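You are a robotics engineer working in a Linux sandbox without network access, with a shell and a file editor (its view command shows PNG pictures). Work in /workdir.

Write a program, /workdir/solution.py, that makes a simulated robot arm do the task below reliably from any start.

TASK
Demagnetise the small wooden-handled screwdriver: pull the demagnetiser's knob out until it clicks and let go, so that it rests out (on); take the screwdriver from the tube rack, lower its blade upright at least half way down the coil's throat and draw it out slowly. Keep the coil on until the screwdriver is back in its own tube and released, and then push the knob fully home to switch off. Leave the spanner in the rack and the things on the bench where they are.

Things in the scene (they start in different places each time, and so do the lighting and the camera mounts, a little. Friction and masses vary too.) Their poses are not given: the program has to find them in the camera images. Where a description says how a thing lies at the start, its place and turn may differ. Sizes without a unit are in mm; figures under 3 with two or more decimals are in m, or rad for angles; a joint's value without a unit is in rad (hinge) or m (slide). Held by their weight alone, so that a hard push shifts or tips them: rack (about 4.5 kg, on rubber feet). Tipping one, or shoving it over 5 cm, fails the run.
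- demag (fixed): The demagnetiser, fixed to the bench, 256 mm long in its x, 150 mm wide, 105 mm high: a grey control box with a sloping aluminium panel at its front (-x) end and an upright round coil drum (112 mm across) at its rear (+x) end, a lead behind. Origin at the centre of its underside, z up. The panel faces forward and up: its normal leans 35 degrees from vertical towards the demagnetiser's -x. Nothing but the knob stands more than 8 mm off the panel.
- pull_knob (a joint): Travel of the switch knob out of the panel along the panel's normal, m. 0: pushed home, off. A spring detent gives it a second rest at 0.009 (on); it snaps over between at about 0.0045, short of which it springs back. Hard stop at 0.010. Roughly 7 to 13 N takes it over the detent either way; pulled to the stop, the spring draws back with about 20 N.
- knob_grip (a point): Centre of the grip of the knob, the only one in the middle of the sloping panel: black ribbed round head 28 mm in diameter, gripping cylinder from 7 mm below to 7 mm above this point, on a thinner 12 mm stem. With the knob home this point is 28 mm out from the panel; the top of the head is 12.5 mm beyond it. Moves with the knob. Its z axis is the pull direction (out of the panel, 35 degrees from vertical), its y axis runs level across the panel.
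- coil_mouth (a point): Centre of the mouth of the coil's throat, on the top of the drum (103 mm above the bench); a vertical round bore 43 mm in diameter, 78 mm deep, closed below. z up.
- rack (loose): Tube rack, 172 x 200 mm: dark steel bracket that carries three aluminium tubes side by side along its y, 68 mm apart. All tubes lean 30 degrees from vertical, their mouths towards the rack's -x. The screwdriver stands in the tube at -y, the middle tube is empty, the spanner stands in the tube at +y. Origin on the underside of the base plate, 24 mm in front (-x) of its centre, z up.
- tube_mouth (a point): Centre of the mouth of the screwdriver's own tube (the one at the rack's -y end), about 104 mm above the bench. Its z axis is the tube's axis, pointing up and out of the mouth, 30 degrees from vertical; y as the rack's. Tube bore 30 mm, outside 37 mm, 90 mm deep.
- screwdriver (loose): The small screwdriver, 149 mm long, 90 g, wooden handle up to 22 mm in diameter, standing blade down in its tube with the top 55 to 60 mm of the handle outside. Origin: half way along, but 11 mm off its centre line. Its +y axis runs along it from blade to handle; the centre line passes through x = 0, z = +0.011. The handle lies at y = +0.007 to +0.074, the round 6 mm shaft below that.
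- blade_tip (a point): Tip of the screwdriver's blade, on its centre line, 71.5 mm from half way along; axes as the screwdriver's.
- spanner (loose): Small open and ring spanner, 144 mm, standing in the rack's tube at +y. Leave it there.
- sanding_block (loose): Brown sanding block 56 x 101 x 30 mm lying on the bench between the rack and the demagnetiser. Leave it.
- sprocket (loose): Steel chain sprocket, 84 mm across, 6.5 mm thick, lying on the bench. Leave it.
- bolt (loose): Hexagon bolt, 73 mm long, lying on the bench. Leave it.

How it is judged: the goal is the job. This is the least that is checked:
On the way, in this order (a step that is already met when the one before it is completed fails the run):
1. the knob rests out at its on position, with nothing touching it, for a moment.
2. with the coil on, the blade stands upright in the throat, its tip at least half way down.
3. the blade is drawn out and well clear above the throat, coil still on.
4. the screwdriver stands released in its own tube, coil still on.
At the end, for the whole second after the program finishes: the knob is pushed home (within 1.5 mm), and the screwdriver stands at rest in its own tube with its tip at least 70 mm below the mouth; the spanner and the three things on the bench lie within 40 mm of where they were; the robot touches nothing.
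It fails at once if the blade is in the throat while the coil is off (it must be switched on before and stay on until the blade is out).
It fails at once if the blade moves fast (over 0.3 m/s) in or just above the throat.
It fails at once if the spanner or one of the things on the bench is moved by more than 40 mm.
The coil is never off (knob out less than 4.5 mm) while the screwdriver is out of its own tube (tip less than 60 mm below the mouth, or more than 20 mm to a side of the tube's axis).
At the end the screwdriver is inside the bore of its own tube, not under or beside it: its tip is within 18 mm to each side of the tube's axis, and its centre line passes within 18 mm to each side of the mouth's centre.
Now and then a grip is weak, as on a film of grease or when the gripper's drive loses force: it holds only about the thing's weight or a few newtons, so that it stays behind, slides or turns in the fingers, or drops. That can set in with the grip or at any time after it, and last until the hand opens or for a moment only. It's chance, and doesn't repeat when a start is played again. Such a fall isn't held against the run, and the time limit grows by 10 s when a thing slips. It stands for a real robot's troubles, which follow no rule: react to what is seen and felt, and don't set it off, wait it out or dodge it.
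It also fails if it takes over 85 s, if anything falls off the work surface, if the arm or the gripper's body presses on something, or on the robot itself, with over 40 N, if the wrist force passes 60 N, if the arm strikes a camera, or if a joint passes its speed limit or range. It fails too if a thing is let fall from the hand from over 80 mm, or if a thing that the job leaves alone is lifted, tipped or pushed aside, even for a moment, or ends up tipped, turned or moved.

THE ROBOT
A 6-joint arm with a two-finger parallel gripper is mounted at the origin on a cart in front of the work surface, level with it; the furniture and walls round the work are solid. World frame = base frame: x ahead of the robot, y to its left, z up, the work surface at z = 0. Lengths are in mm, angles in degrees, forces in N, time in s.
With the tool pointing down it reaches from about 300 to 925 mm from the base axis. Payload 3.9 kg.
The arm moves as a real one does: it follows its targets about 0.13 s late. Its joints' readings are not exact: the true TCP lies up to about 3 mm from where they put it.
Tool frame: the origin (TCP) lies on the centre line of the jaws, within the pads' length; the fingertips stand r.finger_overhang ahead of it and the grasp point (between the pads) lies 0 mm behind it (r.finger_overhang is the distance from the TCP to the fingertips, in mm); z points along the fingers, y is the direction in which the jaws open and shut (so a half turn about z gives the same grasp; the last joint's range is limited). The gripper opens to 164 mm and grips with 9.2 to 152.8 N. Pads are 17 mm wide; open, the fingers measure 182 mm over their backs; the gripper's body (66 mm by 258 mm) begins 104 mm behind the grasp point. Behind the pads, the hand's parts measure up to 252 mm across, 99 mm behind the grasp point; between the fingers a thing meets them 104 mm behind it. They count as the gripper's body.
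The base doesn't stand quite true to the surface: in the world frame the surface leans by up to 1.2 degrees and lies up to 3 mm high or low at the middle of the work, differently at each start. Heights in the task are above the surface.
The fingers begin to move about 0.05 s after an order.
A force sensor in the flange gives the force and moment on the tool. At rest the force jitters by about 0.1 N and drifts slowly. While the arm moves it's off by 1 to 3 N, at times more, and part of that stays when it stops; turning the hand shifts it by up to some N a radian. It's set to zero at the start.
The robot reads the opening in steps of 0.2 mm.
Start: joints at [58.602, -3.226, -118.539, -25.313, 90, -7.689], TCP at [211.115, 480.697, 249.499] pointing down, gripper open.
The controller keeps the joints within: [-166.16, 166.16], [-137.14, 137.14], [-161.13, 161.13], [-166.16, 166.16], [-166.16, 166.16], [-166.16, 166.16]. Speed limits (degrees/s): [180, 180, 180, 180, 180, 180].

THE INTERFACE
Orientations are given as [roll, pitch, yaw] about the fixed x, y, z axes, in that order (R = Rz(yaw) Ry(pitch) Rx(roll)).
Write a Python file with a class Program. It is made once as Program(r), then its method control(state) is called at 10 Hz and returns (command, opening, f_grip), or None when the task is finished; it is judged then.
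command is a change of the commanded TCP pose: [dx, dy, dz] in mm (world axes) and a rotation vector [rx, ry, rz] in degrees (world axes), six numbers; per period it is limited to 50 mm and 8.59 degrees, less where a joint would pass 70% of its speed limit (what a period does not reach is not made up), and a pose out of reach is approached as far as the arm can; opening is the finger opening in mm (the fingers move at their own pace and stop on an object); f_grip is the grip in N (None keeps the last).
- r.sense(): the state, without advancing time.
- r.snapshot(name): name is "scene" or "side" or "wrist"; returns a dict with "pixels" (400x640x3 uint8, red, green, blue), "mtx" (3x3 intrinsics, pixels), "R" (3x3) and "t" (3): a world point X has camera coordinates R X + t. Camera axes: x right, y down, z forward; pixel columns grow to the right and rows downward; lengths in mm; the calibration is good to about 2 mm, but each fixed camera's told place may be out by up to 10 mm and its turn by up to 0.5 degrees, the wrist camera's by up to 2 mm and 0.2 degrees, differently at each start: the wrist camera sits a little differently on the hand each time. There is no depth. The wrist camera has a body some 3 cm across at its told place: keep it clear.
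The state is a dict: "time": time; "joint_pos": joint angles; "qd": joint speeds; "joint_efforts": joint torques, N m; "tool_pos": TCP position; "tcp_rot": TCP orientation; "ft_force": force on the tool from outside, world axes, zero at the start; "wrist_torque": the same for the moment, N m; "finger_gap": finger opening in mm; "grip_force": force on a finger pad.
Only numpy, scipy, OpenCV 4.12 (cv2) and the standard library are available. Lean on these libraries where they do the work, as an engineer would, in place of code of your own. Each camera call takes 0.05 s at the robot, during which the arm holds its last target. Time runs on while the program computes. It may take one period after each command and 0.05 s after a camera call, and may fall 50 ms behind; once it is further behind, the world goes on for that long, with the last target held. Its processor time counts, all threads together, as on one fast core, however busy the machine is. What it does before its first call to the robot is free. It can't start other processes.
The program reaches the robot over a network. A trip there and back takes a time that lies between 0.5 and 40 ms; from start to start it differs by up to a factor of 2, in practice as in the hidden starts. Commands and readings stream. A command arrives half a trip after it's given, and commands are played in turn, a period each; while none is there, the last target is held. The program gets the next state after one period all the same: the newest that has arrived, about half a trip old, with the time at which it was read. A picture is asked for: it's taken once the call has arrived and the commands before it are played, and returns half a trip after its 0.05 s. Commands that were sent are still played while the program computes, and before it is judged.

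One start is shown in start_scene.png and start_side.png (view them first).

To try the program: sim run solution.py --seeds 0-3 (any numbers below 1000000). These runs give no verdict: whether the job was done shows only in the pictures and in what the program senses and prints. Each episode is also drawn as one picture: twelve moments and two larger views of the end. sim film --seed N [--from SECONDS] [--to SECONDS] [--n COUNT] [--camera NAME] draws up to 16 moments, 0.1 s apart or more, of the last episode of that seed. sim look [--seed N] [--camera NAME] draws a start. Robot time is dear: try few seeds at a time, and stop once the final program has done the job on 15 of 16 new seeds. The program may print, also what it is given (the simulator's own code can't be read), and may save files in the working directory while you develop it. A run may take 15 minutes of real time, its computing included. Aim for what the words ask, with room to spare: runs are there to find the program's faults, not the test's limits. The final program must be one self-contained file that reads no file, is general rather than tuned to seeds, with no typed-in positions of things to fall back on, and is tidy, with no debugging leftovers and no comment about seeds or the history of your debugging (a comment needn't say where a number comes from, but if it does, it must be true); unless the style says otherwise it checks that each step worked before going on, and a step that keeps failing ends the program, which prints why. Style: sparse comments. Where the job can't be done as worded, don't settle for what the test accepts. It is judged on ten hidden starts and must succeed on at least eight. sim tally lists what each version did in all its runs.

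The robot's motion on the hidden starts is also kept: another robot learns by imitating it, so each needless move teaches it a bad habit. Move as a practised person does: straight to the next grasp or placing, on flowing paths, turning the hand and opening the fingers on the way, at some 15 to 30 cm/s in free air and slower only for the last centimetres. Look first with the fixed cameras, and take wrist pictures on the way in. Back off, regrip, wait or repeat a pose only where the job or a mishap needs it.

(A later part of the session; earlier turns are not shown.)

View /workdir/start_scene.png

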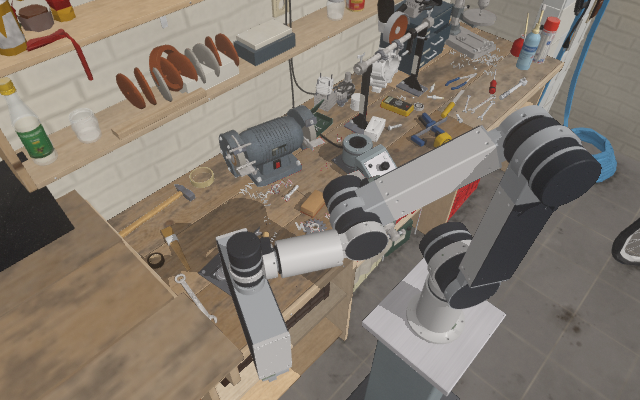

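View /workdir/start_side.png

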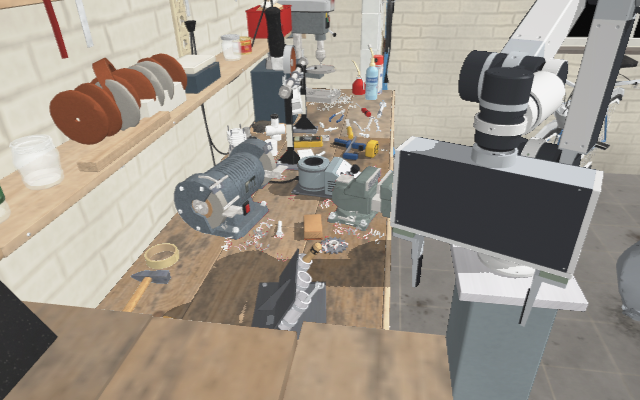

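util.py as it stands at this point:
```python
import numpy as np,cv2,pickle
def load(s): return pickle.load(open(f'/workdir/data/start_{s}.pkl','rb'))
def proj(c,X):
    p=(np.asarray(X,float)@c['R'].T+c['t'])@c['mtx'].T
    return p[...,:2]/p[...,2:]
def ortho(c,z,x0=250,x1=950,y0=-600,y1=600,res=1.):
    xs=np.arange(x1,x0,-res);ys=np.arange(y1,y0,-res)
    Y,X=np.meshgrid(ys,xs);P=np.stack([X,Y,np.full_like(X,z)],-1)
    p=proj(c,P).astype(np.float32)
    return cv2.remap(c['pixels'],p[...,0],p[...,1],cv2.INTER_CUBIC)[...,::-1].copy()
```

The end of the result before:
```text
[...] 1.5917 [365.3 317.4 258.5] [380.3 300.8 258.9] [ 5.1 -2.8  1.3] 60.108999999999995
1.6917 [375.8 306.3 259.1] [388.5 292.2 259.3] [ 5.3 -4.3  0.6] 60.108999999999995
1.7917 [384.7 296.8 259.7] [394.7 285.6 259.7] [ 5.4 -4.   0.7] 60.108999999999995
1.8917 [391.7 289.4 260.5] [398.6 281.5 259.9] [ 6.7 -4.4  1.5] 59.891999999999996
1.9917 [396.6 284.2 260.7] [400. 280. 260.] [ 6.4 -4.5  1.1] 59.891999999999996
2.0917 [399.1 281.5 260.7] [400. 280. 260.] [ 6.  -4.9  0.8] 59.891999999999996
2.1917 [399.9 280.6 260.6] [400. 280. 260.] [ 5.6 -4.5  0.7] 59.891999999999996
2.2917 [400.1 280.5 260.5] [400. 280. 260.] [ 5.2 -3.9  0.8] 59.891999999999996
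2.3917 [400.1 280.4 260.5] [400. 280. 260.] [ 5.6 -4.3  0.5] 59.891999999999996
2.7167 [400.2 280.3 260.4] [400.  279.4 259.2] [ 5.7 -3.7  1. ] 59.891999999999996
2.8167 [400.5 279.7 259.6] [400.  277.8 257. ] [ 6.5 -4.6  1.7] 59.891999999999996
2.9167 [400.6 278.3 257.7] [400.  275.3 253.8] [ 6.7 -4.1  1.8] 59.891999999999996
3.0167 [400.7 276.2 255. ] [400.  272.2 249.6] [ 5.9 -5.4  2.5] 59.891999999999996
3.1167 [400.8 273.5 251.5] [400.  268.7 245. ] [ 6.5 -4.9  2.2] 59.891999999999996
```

```bash
cd /workdir; python3 -c "
from util import *
def crop(s,i,x,y,w=160,h=200,k=4):
    log,pics=pickle.load(open(f'data/tour_{s}.pkl','rb'))
    im=cv2.resize(pics[i]['wrist']['pixels'][y:y+h,x:x+w,::-1],None,fx=k,fy=k,interpolation=cv2.INTER_CUBIC)
    im=(255*(im/255)**.75).astype(np.uint8)
    return im
a=np.hstack([crop(0,0,285,22),crop(0,1,250,60),crop(1,5,240,40)])
b=np.hstack([crop(1,0,305,50,h=150),crop(1,2,240,100,h=150),crop(0,7,240,100,h=150)])
cv2.imwrite('m.png',np.vstack([a,b]))
"
```

View /workdir/m.png

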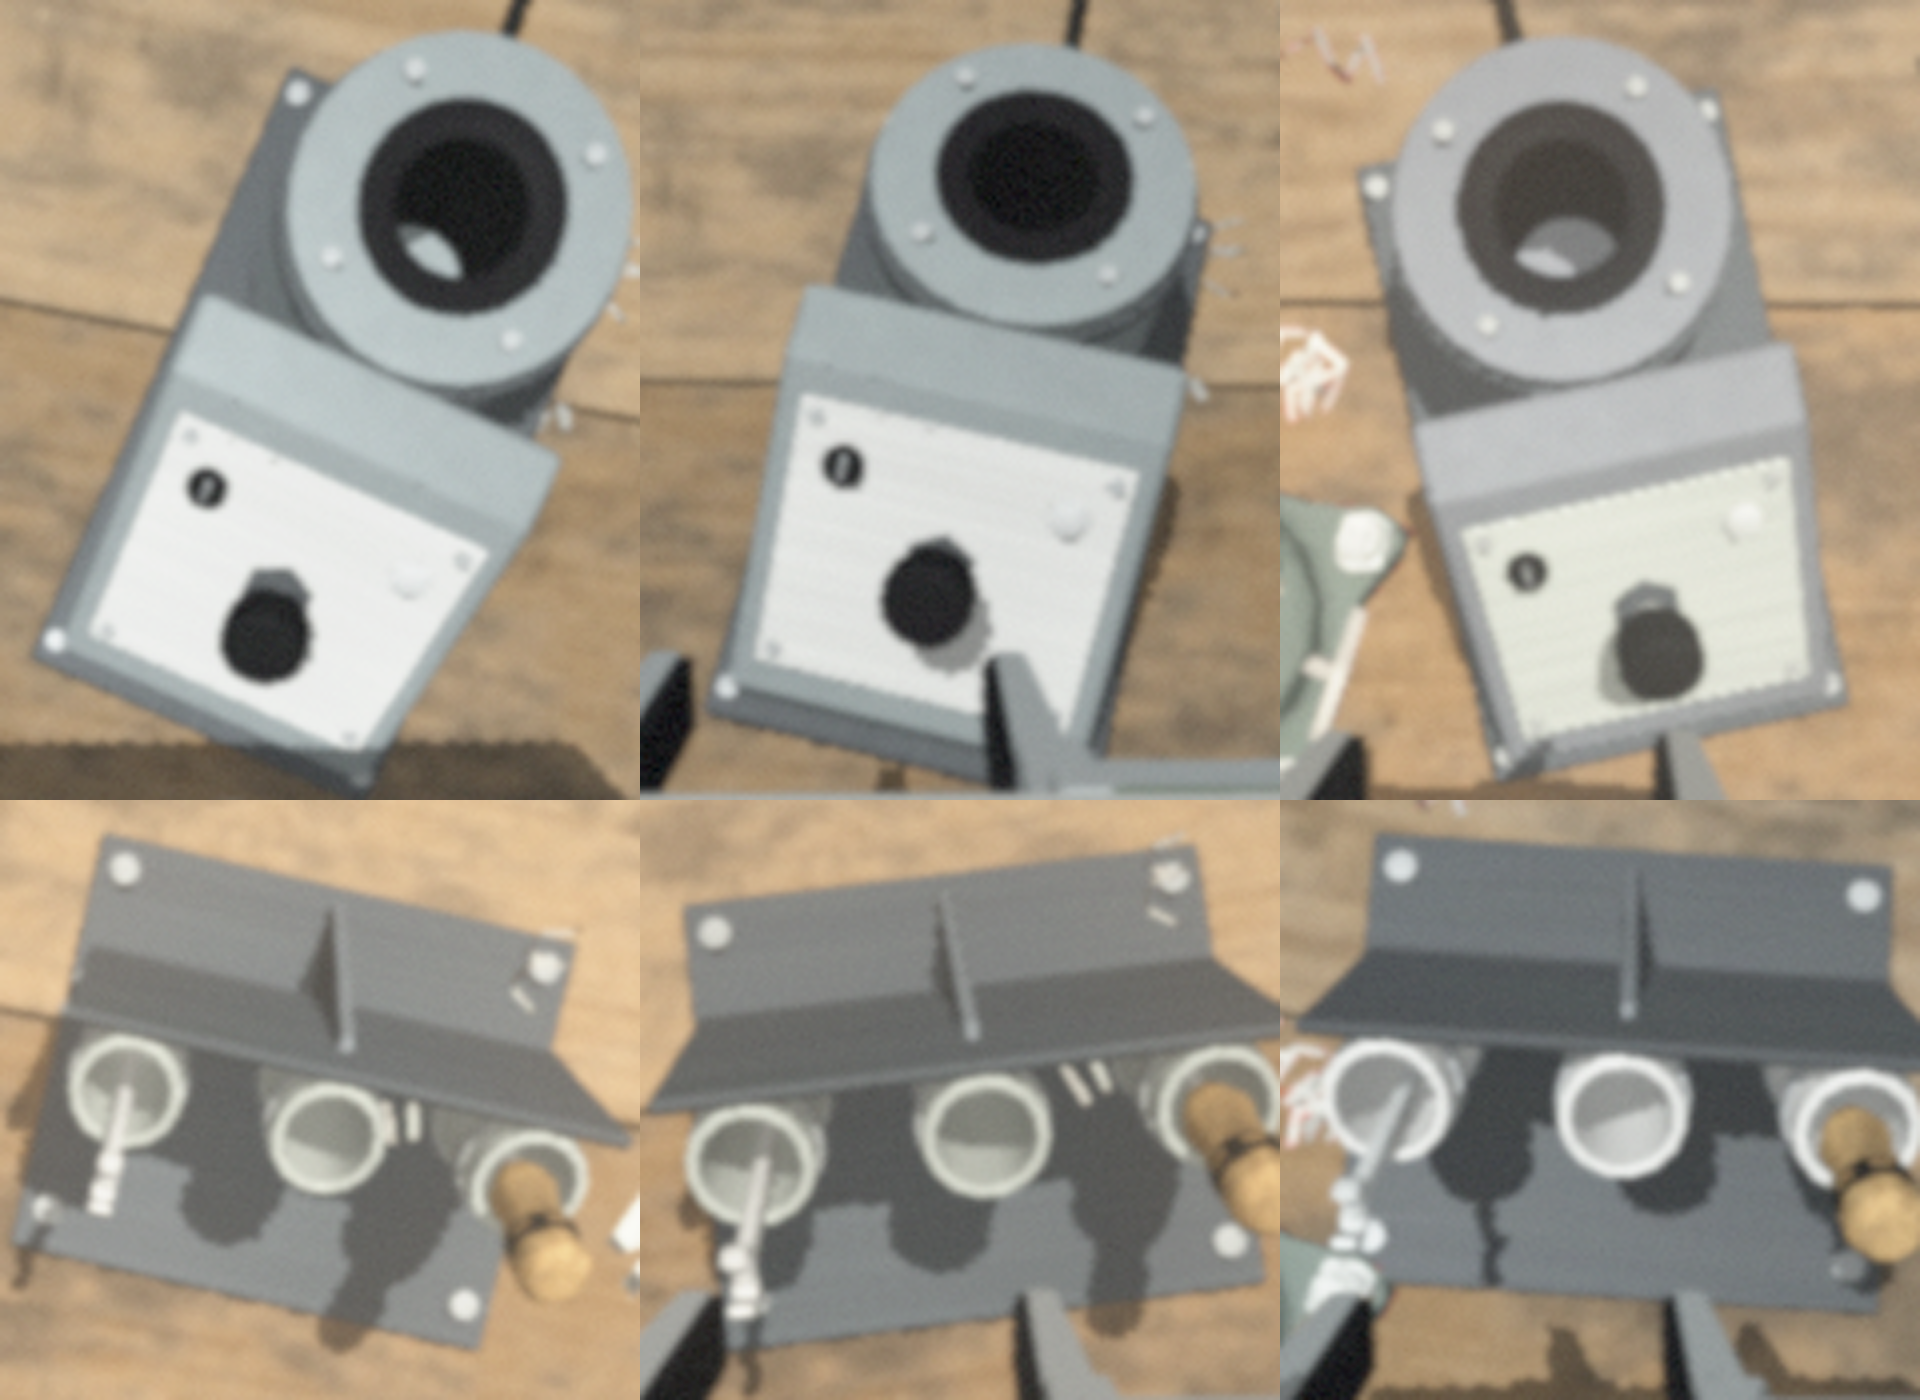

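```bash
cd /workdir; cat > tri.py <<'E'
from util import *
np.set_printoptions(precision=1,suppress=True)
T={s:pickle.load(open(f'data/tour_{s}.pkl','rb'))[1] for s in (0,1)}
def ray(c,u):
    d=c['R'].T@np.linalg.solve(c['mtx'],[*u,1]);return -c['R'].T@c['t'],d/np.linalg.norm(d)
def tri(rs):
    A=sum(np.eye(3)-np.outer(d,d) for o,d in rs);b=sum((np.eye(3)-np.outer(d,d))@o for o,d in rs);return np.linalg.solve(A,b)
f=lambda p,x,y:(x+(p[0]+.5)/4-.5,y+(p[1]+.5)/4-.5)
a=dict(TL=((180,410),(162,394)),TR=((489,551),(499,470)),BL=((90,634),(113,659)),coil=((463,206),(394,176)),fuse=((207,488),(203,467)),knob=((265,638),(288,598)),FL=((33,655),(67,710)),bl=((207,294),(165,286)),br=((560,458),(545,372)),lamp=((410,578),(428,517)))
P={k:tri([ray(T[0][0]['wrist'],f(v[0],285,22)),ray(T[0][1]['wrist'],f(v[1],250,60))]) for k,v in a.items()}
ey=P['TL']-P['TR'];ey[2]=0;ey/=np.linalg.norm(ey);ex=np.cross(ey,[0,0,1]);R=np.array([ex,ey,[0,0,1]]);o=P['coil']*[1,1,0];print(o,ex*100)
for k in P: print(k,R@(P[k]-o))
a=dict(RL=((104,34),(44,107)),RR=((576,135),(555,45)),FL=((13,443),(88,548)),FR=((478,549),(625,480)),t1=((127,292),(110,365)),t2=((327,338),(345,336)),t3=((530,386),(582,305)),topL=((62,215),(5,312)),top=((553,470),(622,392)),bRL=((125,68),(74,133)),bFR=((464,505),(590,441)))
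P={k:tri([ray(T[1][0]['wrist'],f(v[0],305,50)),ray(T[1][2]['wrist'],f(v[1],240,100))]) for k,v in a.items()}
ey=P['RL']-P['RR'];ey[2]=0;ey/=np.linalg.norm(ey);ex=np.cross(ey,[0,0,1]);R=np.array([ex,ey,[0,0,1]]);o=P['t2']*[1,1,0];print(o,ex*100)
for k in P: print(k,R@(P[k]-o))
E
python3 tri.py
```

```text
[599.8 194.2   0. ] [ 96.7 -25.3   0. ]
TL [-94.7  55.7 102.3]
TR [-94.7 -56.1 105.8]
BL [-174.9   54.9   53.3]
coil [  0.    0.  109.8]
fuse [-113.1   37.1   94.3]
knob [-151.1   -1.5  101.4]
FL [-192.2   73.7   16.9]
bl [-59.5  63.5 109.4]
br [-58.3 -63.7 107.6]
lamp [-112.   -38.1   95.5]
[521.8 196.9   0. ] [99.9 -3.2  0. ]
RL [120.5  96.    9.8]
RR [ 120.5 -100.8    5.4]
FL [-47.   99.3   9. ]
FR [-50.4 -99.    5.2]
t1 [  0.8  66.8 111. ]
t2 [  0.    0.  108.5]
t3 [ -0.6 -69.2 105.3]
topL [ 17.5  91.6 122.2]
top [-32.  -63.6 153.3]
bRL [106.1  84.7  17.1]
bFR [-34.7 -86.6  13.6]
```

```bash
cd /workdir; cat > vis.py <<'E'
import cv2
import numpy as np
from scipy.ndimage import map_coordinates, maximum_filter
from scipy.optimize import least_squares
from scipy.spatial.transform import Rotation as Rot

X, Y, Z = np.eye(3)
LIGHT, WOOD = 0, 1
def lean(deg):
    a = np.radians(deg)
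    return np.array([-np.sin(a), 0, np.cos(a)])
def unit(v):
    return v / np.linalg.norm(v, axis=-1, keepdims=True)

class View:
    def __init__(self, shot, rows=400):
        self.K, self.R, self.t = shot['mtx'], shot['R'], shot['t']
        self.eye = -self.R.T @ self.t
        self.rows = rows
        self.rgb = rgb = shot['pixels'].astype(np.float32)
        light = np.log(rgb.mean(2) + 40)
        wood = 2.5 * (rgb[..., 0] - rgb[..., 2]) / (rgb.sum(2) + 60)
        self.maps = [cv2.GaussianBlur(m, (0, 0), 0.6) for m in (light, wood)]
    def project(self, points):
        p = (points @ self.R.T + self.t) @ self.K.T
        return p[..., :2] / np.maximum(p[..., 2:], 1.0)
    def sample(self, channel, uv):
        return map_coordinates(self.maps[channel], [uv[..., 1], uv[..., 0]], order=1, mode='nearest')
    def inside(self, uv, margin=0):
        return (uv[..., 0] > margin) & (uv[..., 0] < 639 - margin) & (uv[..., 1] > margin) & (uv[..., 1] < self.rows - 1 - margin)

def ring(centre, normal, radius, sign, n, channel=LIGHT):
    a = np.linspace(0, 2 * np.pi, n, endpoint=False)[:, None]
    out = np.cos(a) * np.cross(Y, normal) + np.sin(a) * Y
    return np.c_[centre + radius * out, np.cross(normal, out), sign * out, np.full(n, channel)]
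def line(a, b, rising, n, channel=LIGHT):
    a, b = np.array(a, float), np.array(b, float)
    p = a + np.linspace(0.08, 0.92, n)[:, None] * (b - a)
    return np.c_[p, np.tile(np.r_[unit(b - a), rising, channel], (n, 1))]
def place(pose, pts):
    return Rot.from_euler('xyz', pose[3:], degrees=True).apply(pts) + pose[:3]

def find_edges(view, points, tangents, rising, channels, reach):
    uv = view.project(points)
    along = unit(view.project(points + tangents) - uv)
    normal = along[:, ::-1] * [1, -1]
    normal *= np.sign(np.sum(normal * (view.project(points + rising) - uv), 1))[:, None]
    steps = np.arange(-reach - 1, reach + 1.01, 0.5)
    probes = uv[:, None] + steps[:, None] * normal[:, None]
    profile = np.where(channels[:, None] == WOOD, view.sample(WOOD, probes), view.sample(LIGHT, probes))
    slope = profile[:, 2:] - profile[:, :-2]
    k = slope[:, 1:-1].argmax(1) + 1
    a, b, c = (slope[np.arange(len(k)), k + i] for i in (-1, 0, 1))
    offset = steps[k + 1] + 0.25 * (c - a) / np.maximum(2 * b - a - c, 1e-6)
    good = (b > 0.02) & (b >= a) & (b >= c) & view.inside(uv, reach)
    return uv + offset[:, None] * normal, normal, good
E
cat > fitmodel.py <<'E'
from util import *
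from vis import *
np.set_printoptions(precision=2,suppress=True,linewidth=150)
T={s:pickle.load(open(f'data/tour_{s}.pkl','rb'))[1] for s in (0,1)}
def demag(m):
    r,cx,cz,hw,hl,fx,fy,fr,x0,x1,by,bz,ro,fh=m
    n=lean(35);u=np.cross(Y,n);c=np.array([cx,0,cz]);co=lambda i,j:c+i*hl*u+j*hw*Y
    return np.vstack([ring(103*Z,Z,r,1,36),line(co(1,-1),co(1,1),-u,12),line(co(-1,-1),co(-1,1),u,12),line(co(-1,1),co(1,1),-Y,12),line(co(-1,-1),co(1,-1),Y,12),
      ring(c+fx*u+fy*Y+fh*n,n,fr,1,8),line([x0,-by,bz],[x0,by,bz],-X,10,WOOD),line([x0,by,bz],[x1,by,bz],Y,14,WOOD),line([x0,-by,bz],[x1,-by,bz],-Y,14,WOOD),ring(103*Z,Z,ro,1,24,WOOD)[np.r_[0:7,18:24]]])
def rack(m):
    x0,x1,by,bz,ri,ro,tx,tz,ty=m;n=lean(30)
    return np.vstack([ring(np.array([0,y,104.]),n,r,s,16) for y in (-68,0,68) for r,s in ((ri,1),(ro,-1))]+[line([x0,-by,bz],[x0,by,bz],-X,14,WOOD),line([x1,-by,bz],[x1,by,bz],X,14,WOOD),line([x0,by,bz],[x1,by,bz],Y,12,WOOD),line([x0,-by,bz],[x1,-by,bz],-Y,12,WOOD)])
def run(f,m,sets,name):
    m=np.array(m,float);m0=m.copy();poses=np.array([s[0] for s in sets],float)
    V=[[View(c,255) for c in s[1]] for s in sets]
    for reach in (6,5,4,3,2,2):
        E=f(m);obs=[]
        for i,vs in enumerate(V):
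            R=Rot.from_euler('xyz',poses[i,3:],degrees=True)
            for v in vs: obs.append((i,v)+find_edges(v,place(poses[i],E[:,:3]),R.apply(E[:,3:6]),R.apply(E[:,6:9]),E[:,9],reach))
        def res(x):
            E=f(x[:len(m)]);P=x[len(m):].reshape(-1,6)
            return np.concatenate([np.sum((v.project(place(P[i],E[:,:3]))-q)*n,1)[g] for i,v,q,n,g in obs]+[(x[:len(m)]-m0)*.03])
        s=least_squares(res,np.r_[m,poses.ravel()],loss='cauchy',f_scale=.5);m=s.x[:len(m)];poses=s.x[len(m):].reshape(-1,6)
    print(m,poses,np.median(np.abs(s.fun)),sep='\n')
    o=[]
    for i,v,q,n,g in obs:
        uv=v.project(place(poses[i],f(m)[:,:3]));c=(uv.max(0)+uv.min(0))/2
        M=np.array([[2.2,0,240-2.2*c[0]],[0,2.2,240-2.2*c[1]]]);im=cv2.warpAffine(v.rgb.astype(np.uint8)[...,::-1].copy(),M,(480,480),flags=cv2.INTER_CUBIC)
        for p in uv: cv2.circle(im,tuple((16*(M@[*p,1])).astype(int)),16,(0,0,255),-1,16,4)
        o.append(im)
    o+=[o[0]*0]*(-len(o)%5)
    cv2.imwrite(name,np.vstack([np.hstack(o[i:i+5]) for i in range(0,len(o),5)]))
W=lambda s,ii:[T[s][i]['wrist'] for i in ii]
run(demag,[34,-135,72,55,48,28,37,6.5,-192,64,75,6,56,4],[([600,194,5,0,0,-14.6],W(0,range(5))),([588,-322,0,0,0,12],W(1,range(4,9)))],'m.png')
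run(rack,[-50,121,100,5,15,18.5,0,0,0],[([522,197,3,0,0,-2],W(1,range(5))),([520,-318,0,0,0,3],W(0,range(4,9)))],'m2.png')
E
python3 fitmodel.py
```

View /workdir/m.png

View /workdir/m2.png

```text
[  33.54 -133.38   65.47   60.82   48.87   29.23   37.95    6.65 -192.19   64.27   74.47   10.18   55.17    5.91]
[[ 599.61  196.34    7.53    1.09    0.28  -13.98]
 [ 579.12 -333.21    2.05   -0.08    0.43   11.28]]
0.3802769061531814
[-48.64 123.15  99.56   3.5   14.14  18.77   0.     0.    -0.  ]
[[ 520.44  196.96    1.79    0.26    0.97   -2.91]
 [ 513.23 -316.5    -2.74    0.94    1.45    5.38]]
0.3983420261581989
```

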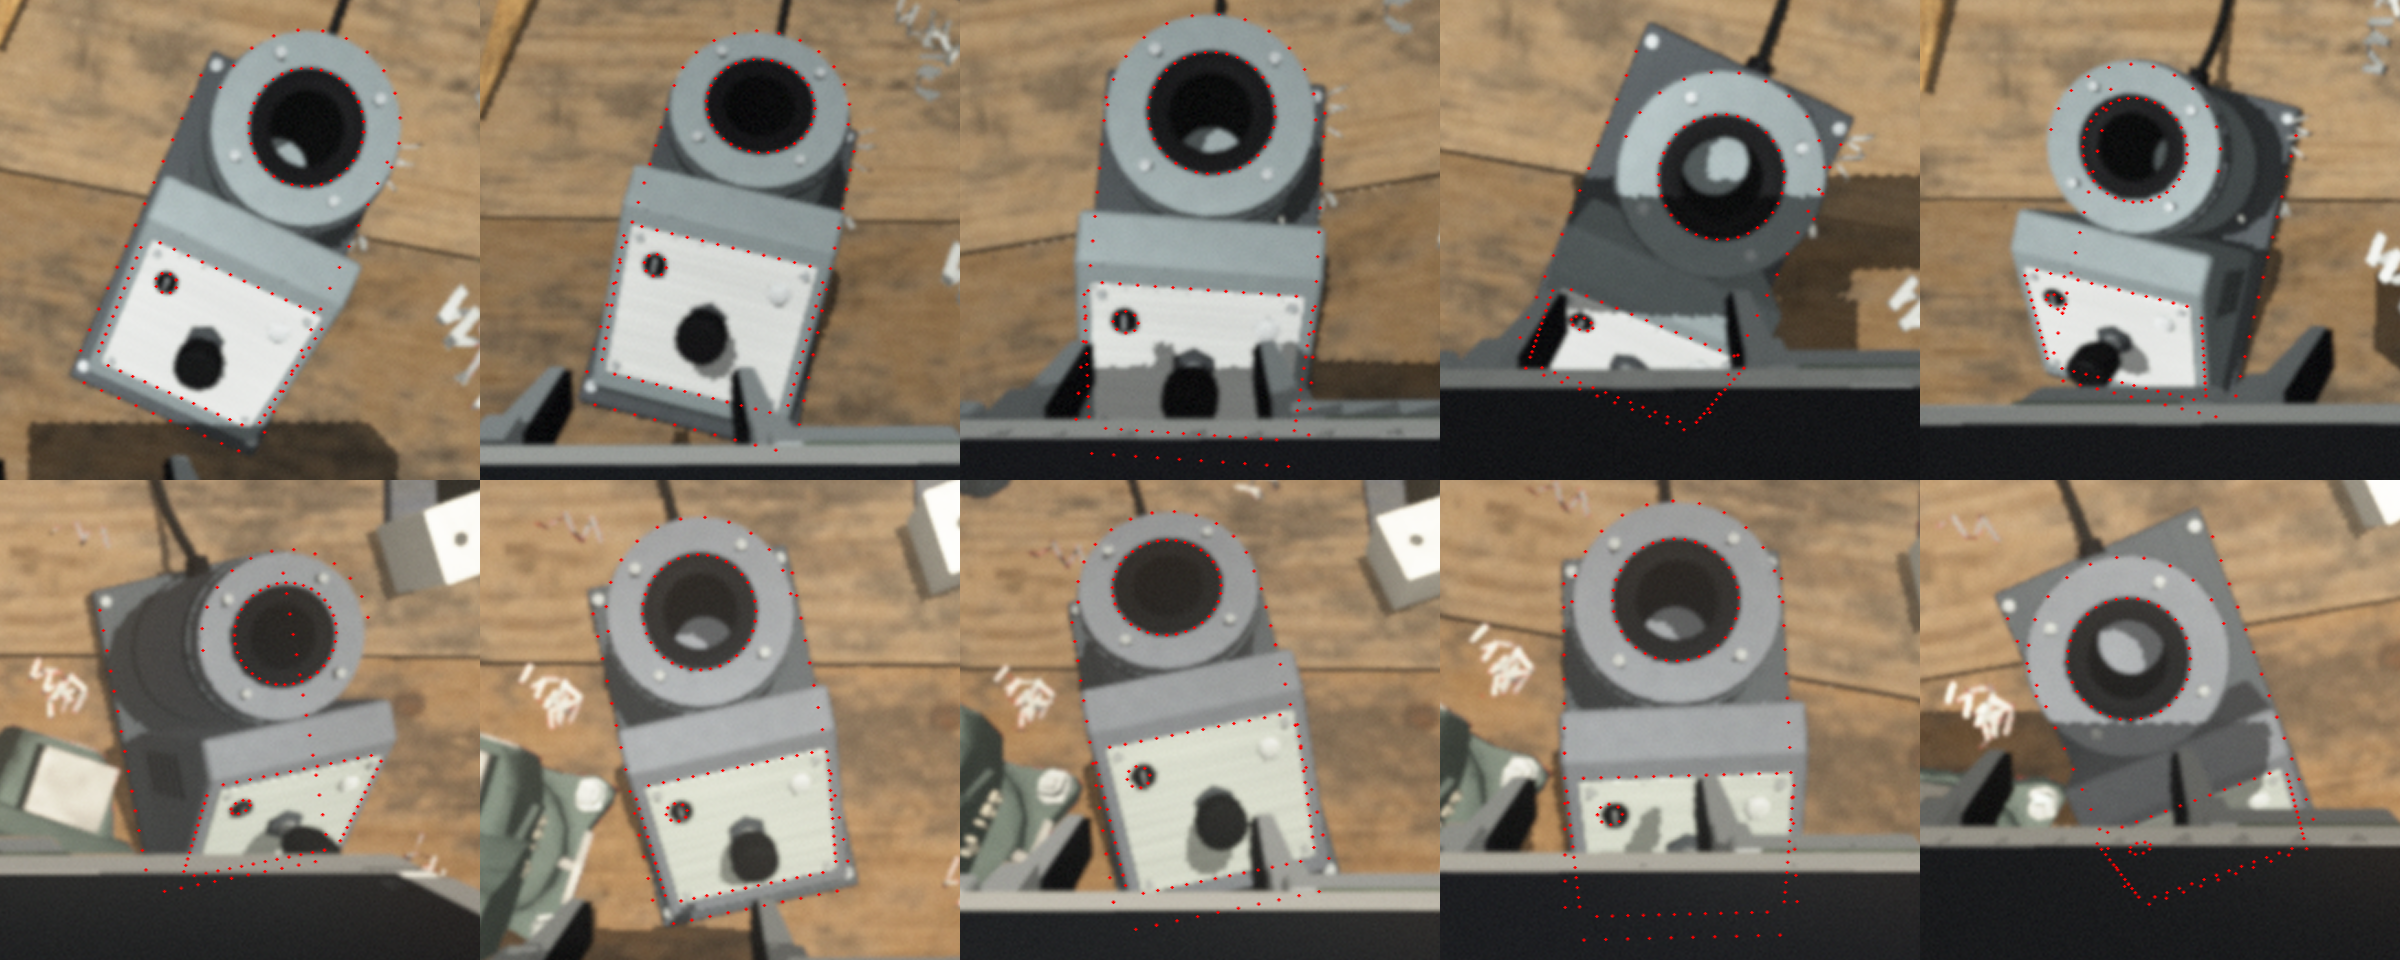

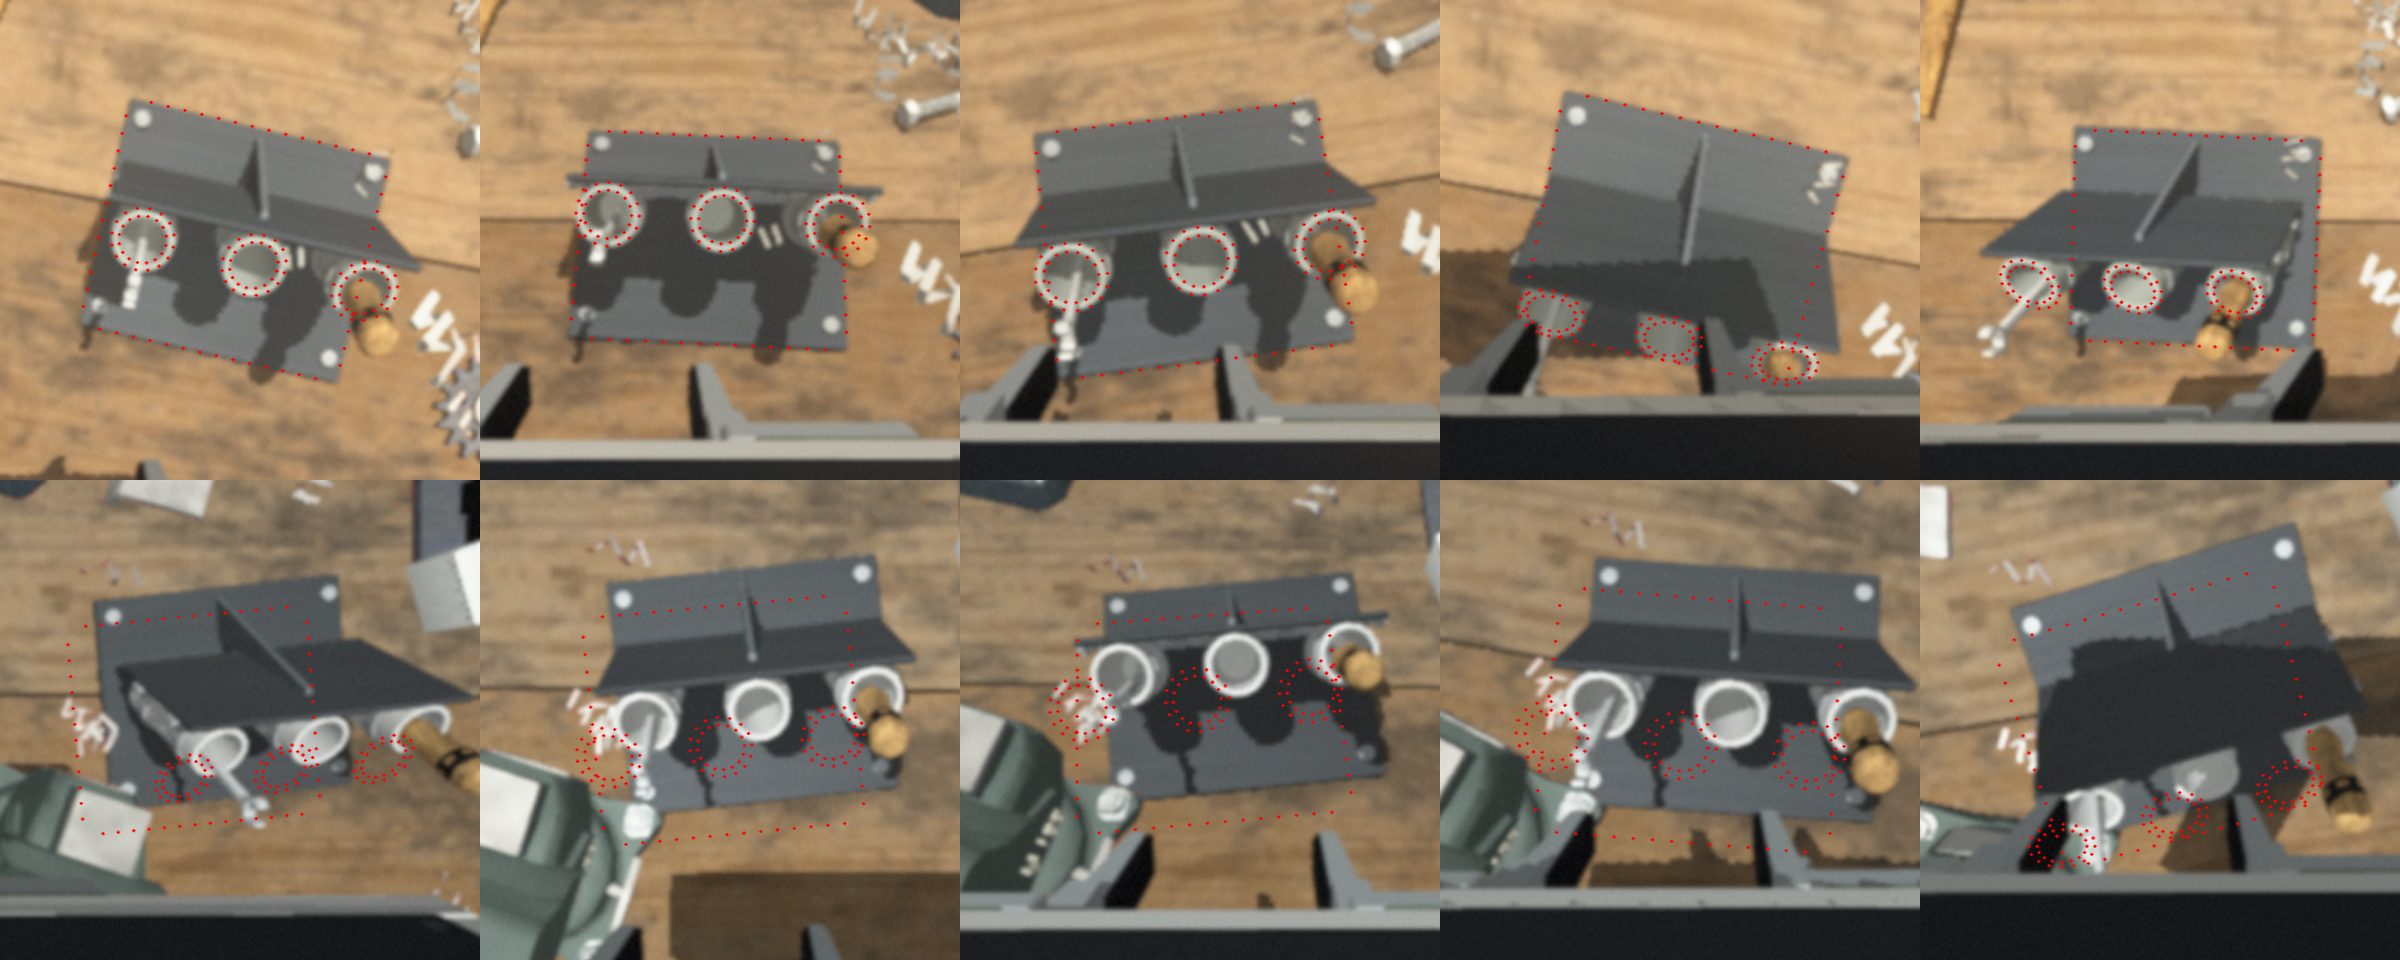

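```bash
cd /workdir; sed -i 's/for reach in (6,5,4,3,2,2):/for it,reach in enumerate((6,4,3,2,2,2,2)):/; s/(x\[:len(m)\]-m0)\*.03/(x[:len(m)]-m0)*(100 if it<3 else .03)/; s/\[34,-135,72,55,48,28,37,6.5,-192,64,75,6,56,4\]/[34,-135,71,56,48,27,37,6.5,-192,64,75,6,56,4]/; s/\[588,-322,0,0,0,12\]/[579,-333,0,0,0,12]/; s/\[520,-318,0,0,0,3\]/[538,-340,0,0,0,5]/' fitmodel.py; python3 fitmodel.py; python3 -c "
import cv2,numpy as np
cv2.imwrite('m.png',cv2.resize(np.vstack([cv2.imread('m.png'),cv2.imread('m2.png')]),None,fx=.8,fy=.8,interpolation=cv2.INTER_AREA))"
```

View /workdir/m.png

```text
[  33.61 -133.33   66.99   56.36   48.45   27.27   38.15    6.72 -191.02   63.99   74.47   10.25   55.32    2.07]
[[ 598.18  196.58    7.7     0.97    1.06  -14.18]
 [ 578.31 -333.34    2.06    0.14    0.95   12.7 ]]
0.32375905338252586
[-48.76 123.09  99.75   3.57  14.13  18.98  -0.    -0.    -0.  ]
[[ 520.54  196.98    1.64    0.29    0.93   -2.93]
 [ 537.18 -339.51    2.02    0.76   -0.37    6.32]]
0.3543798964996293
```

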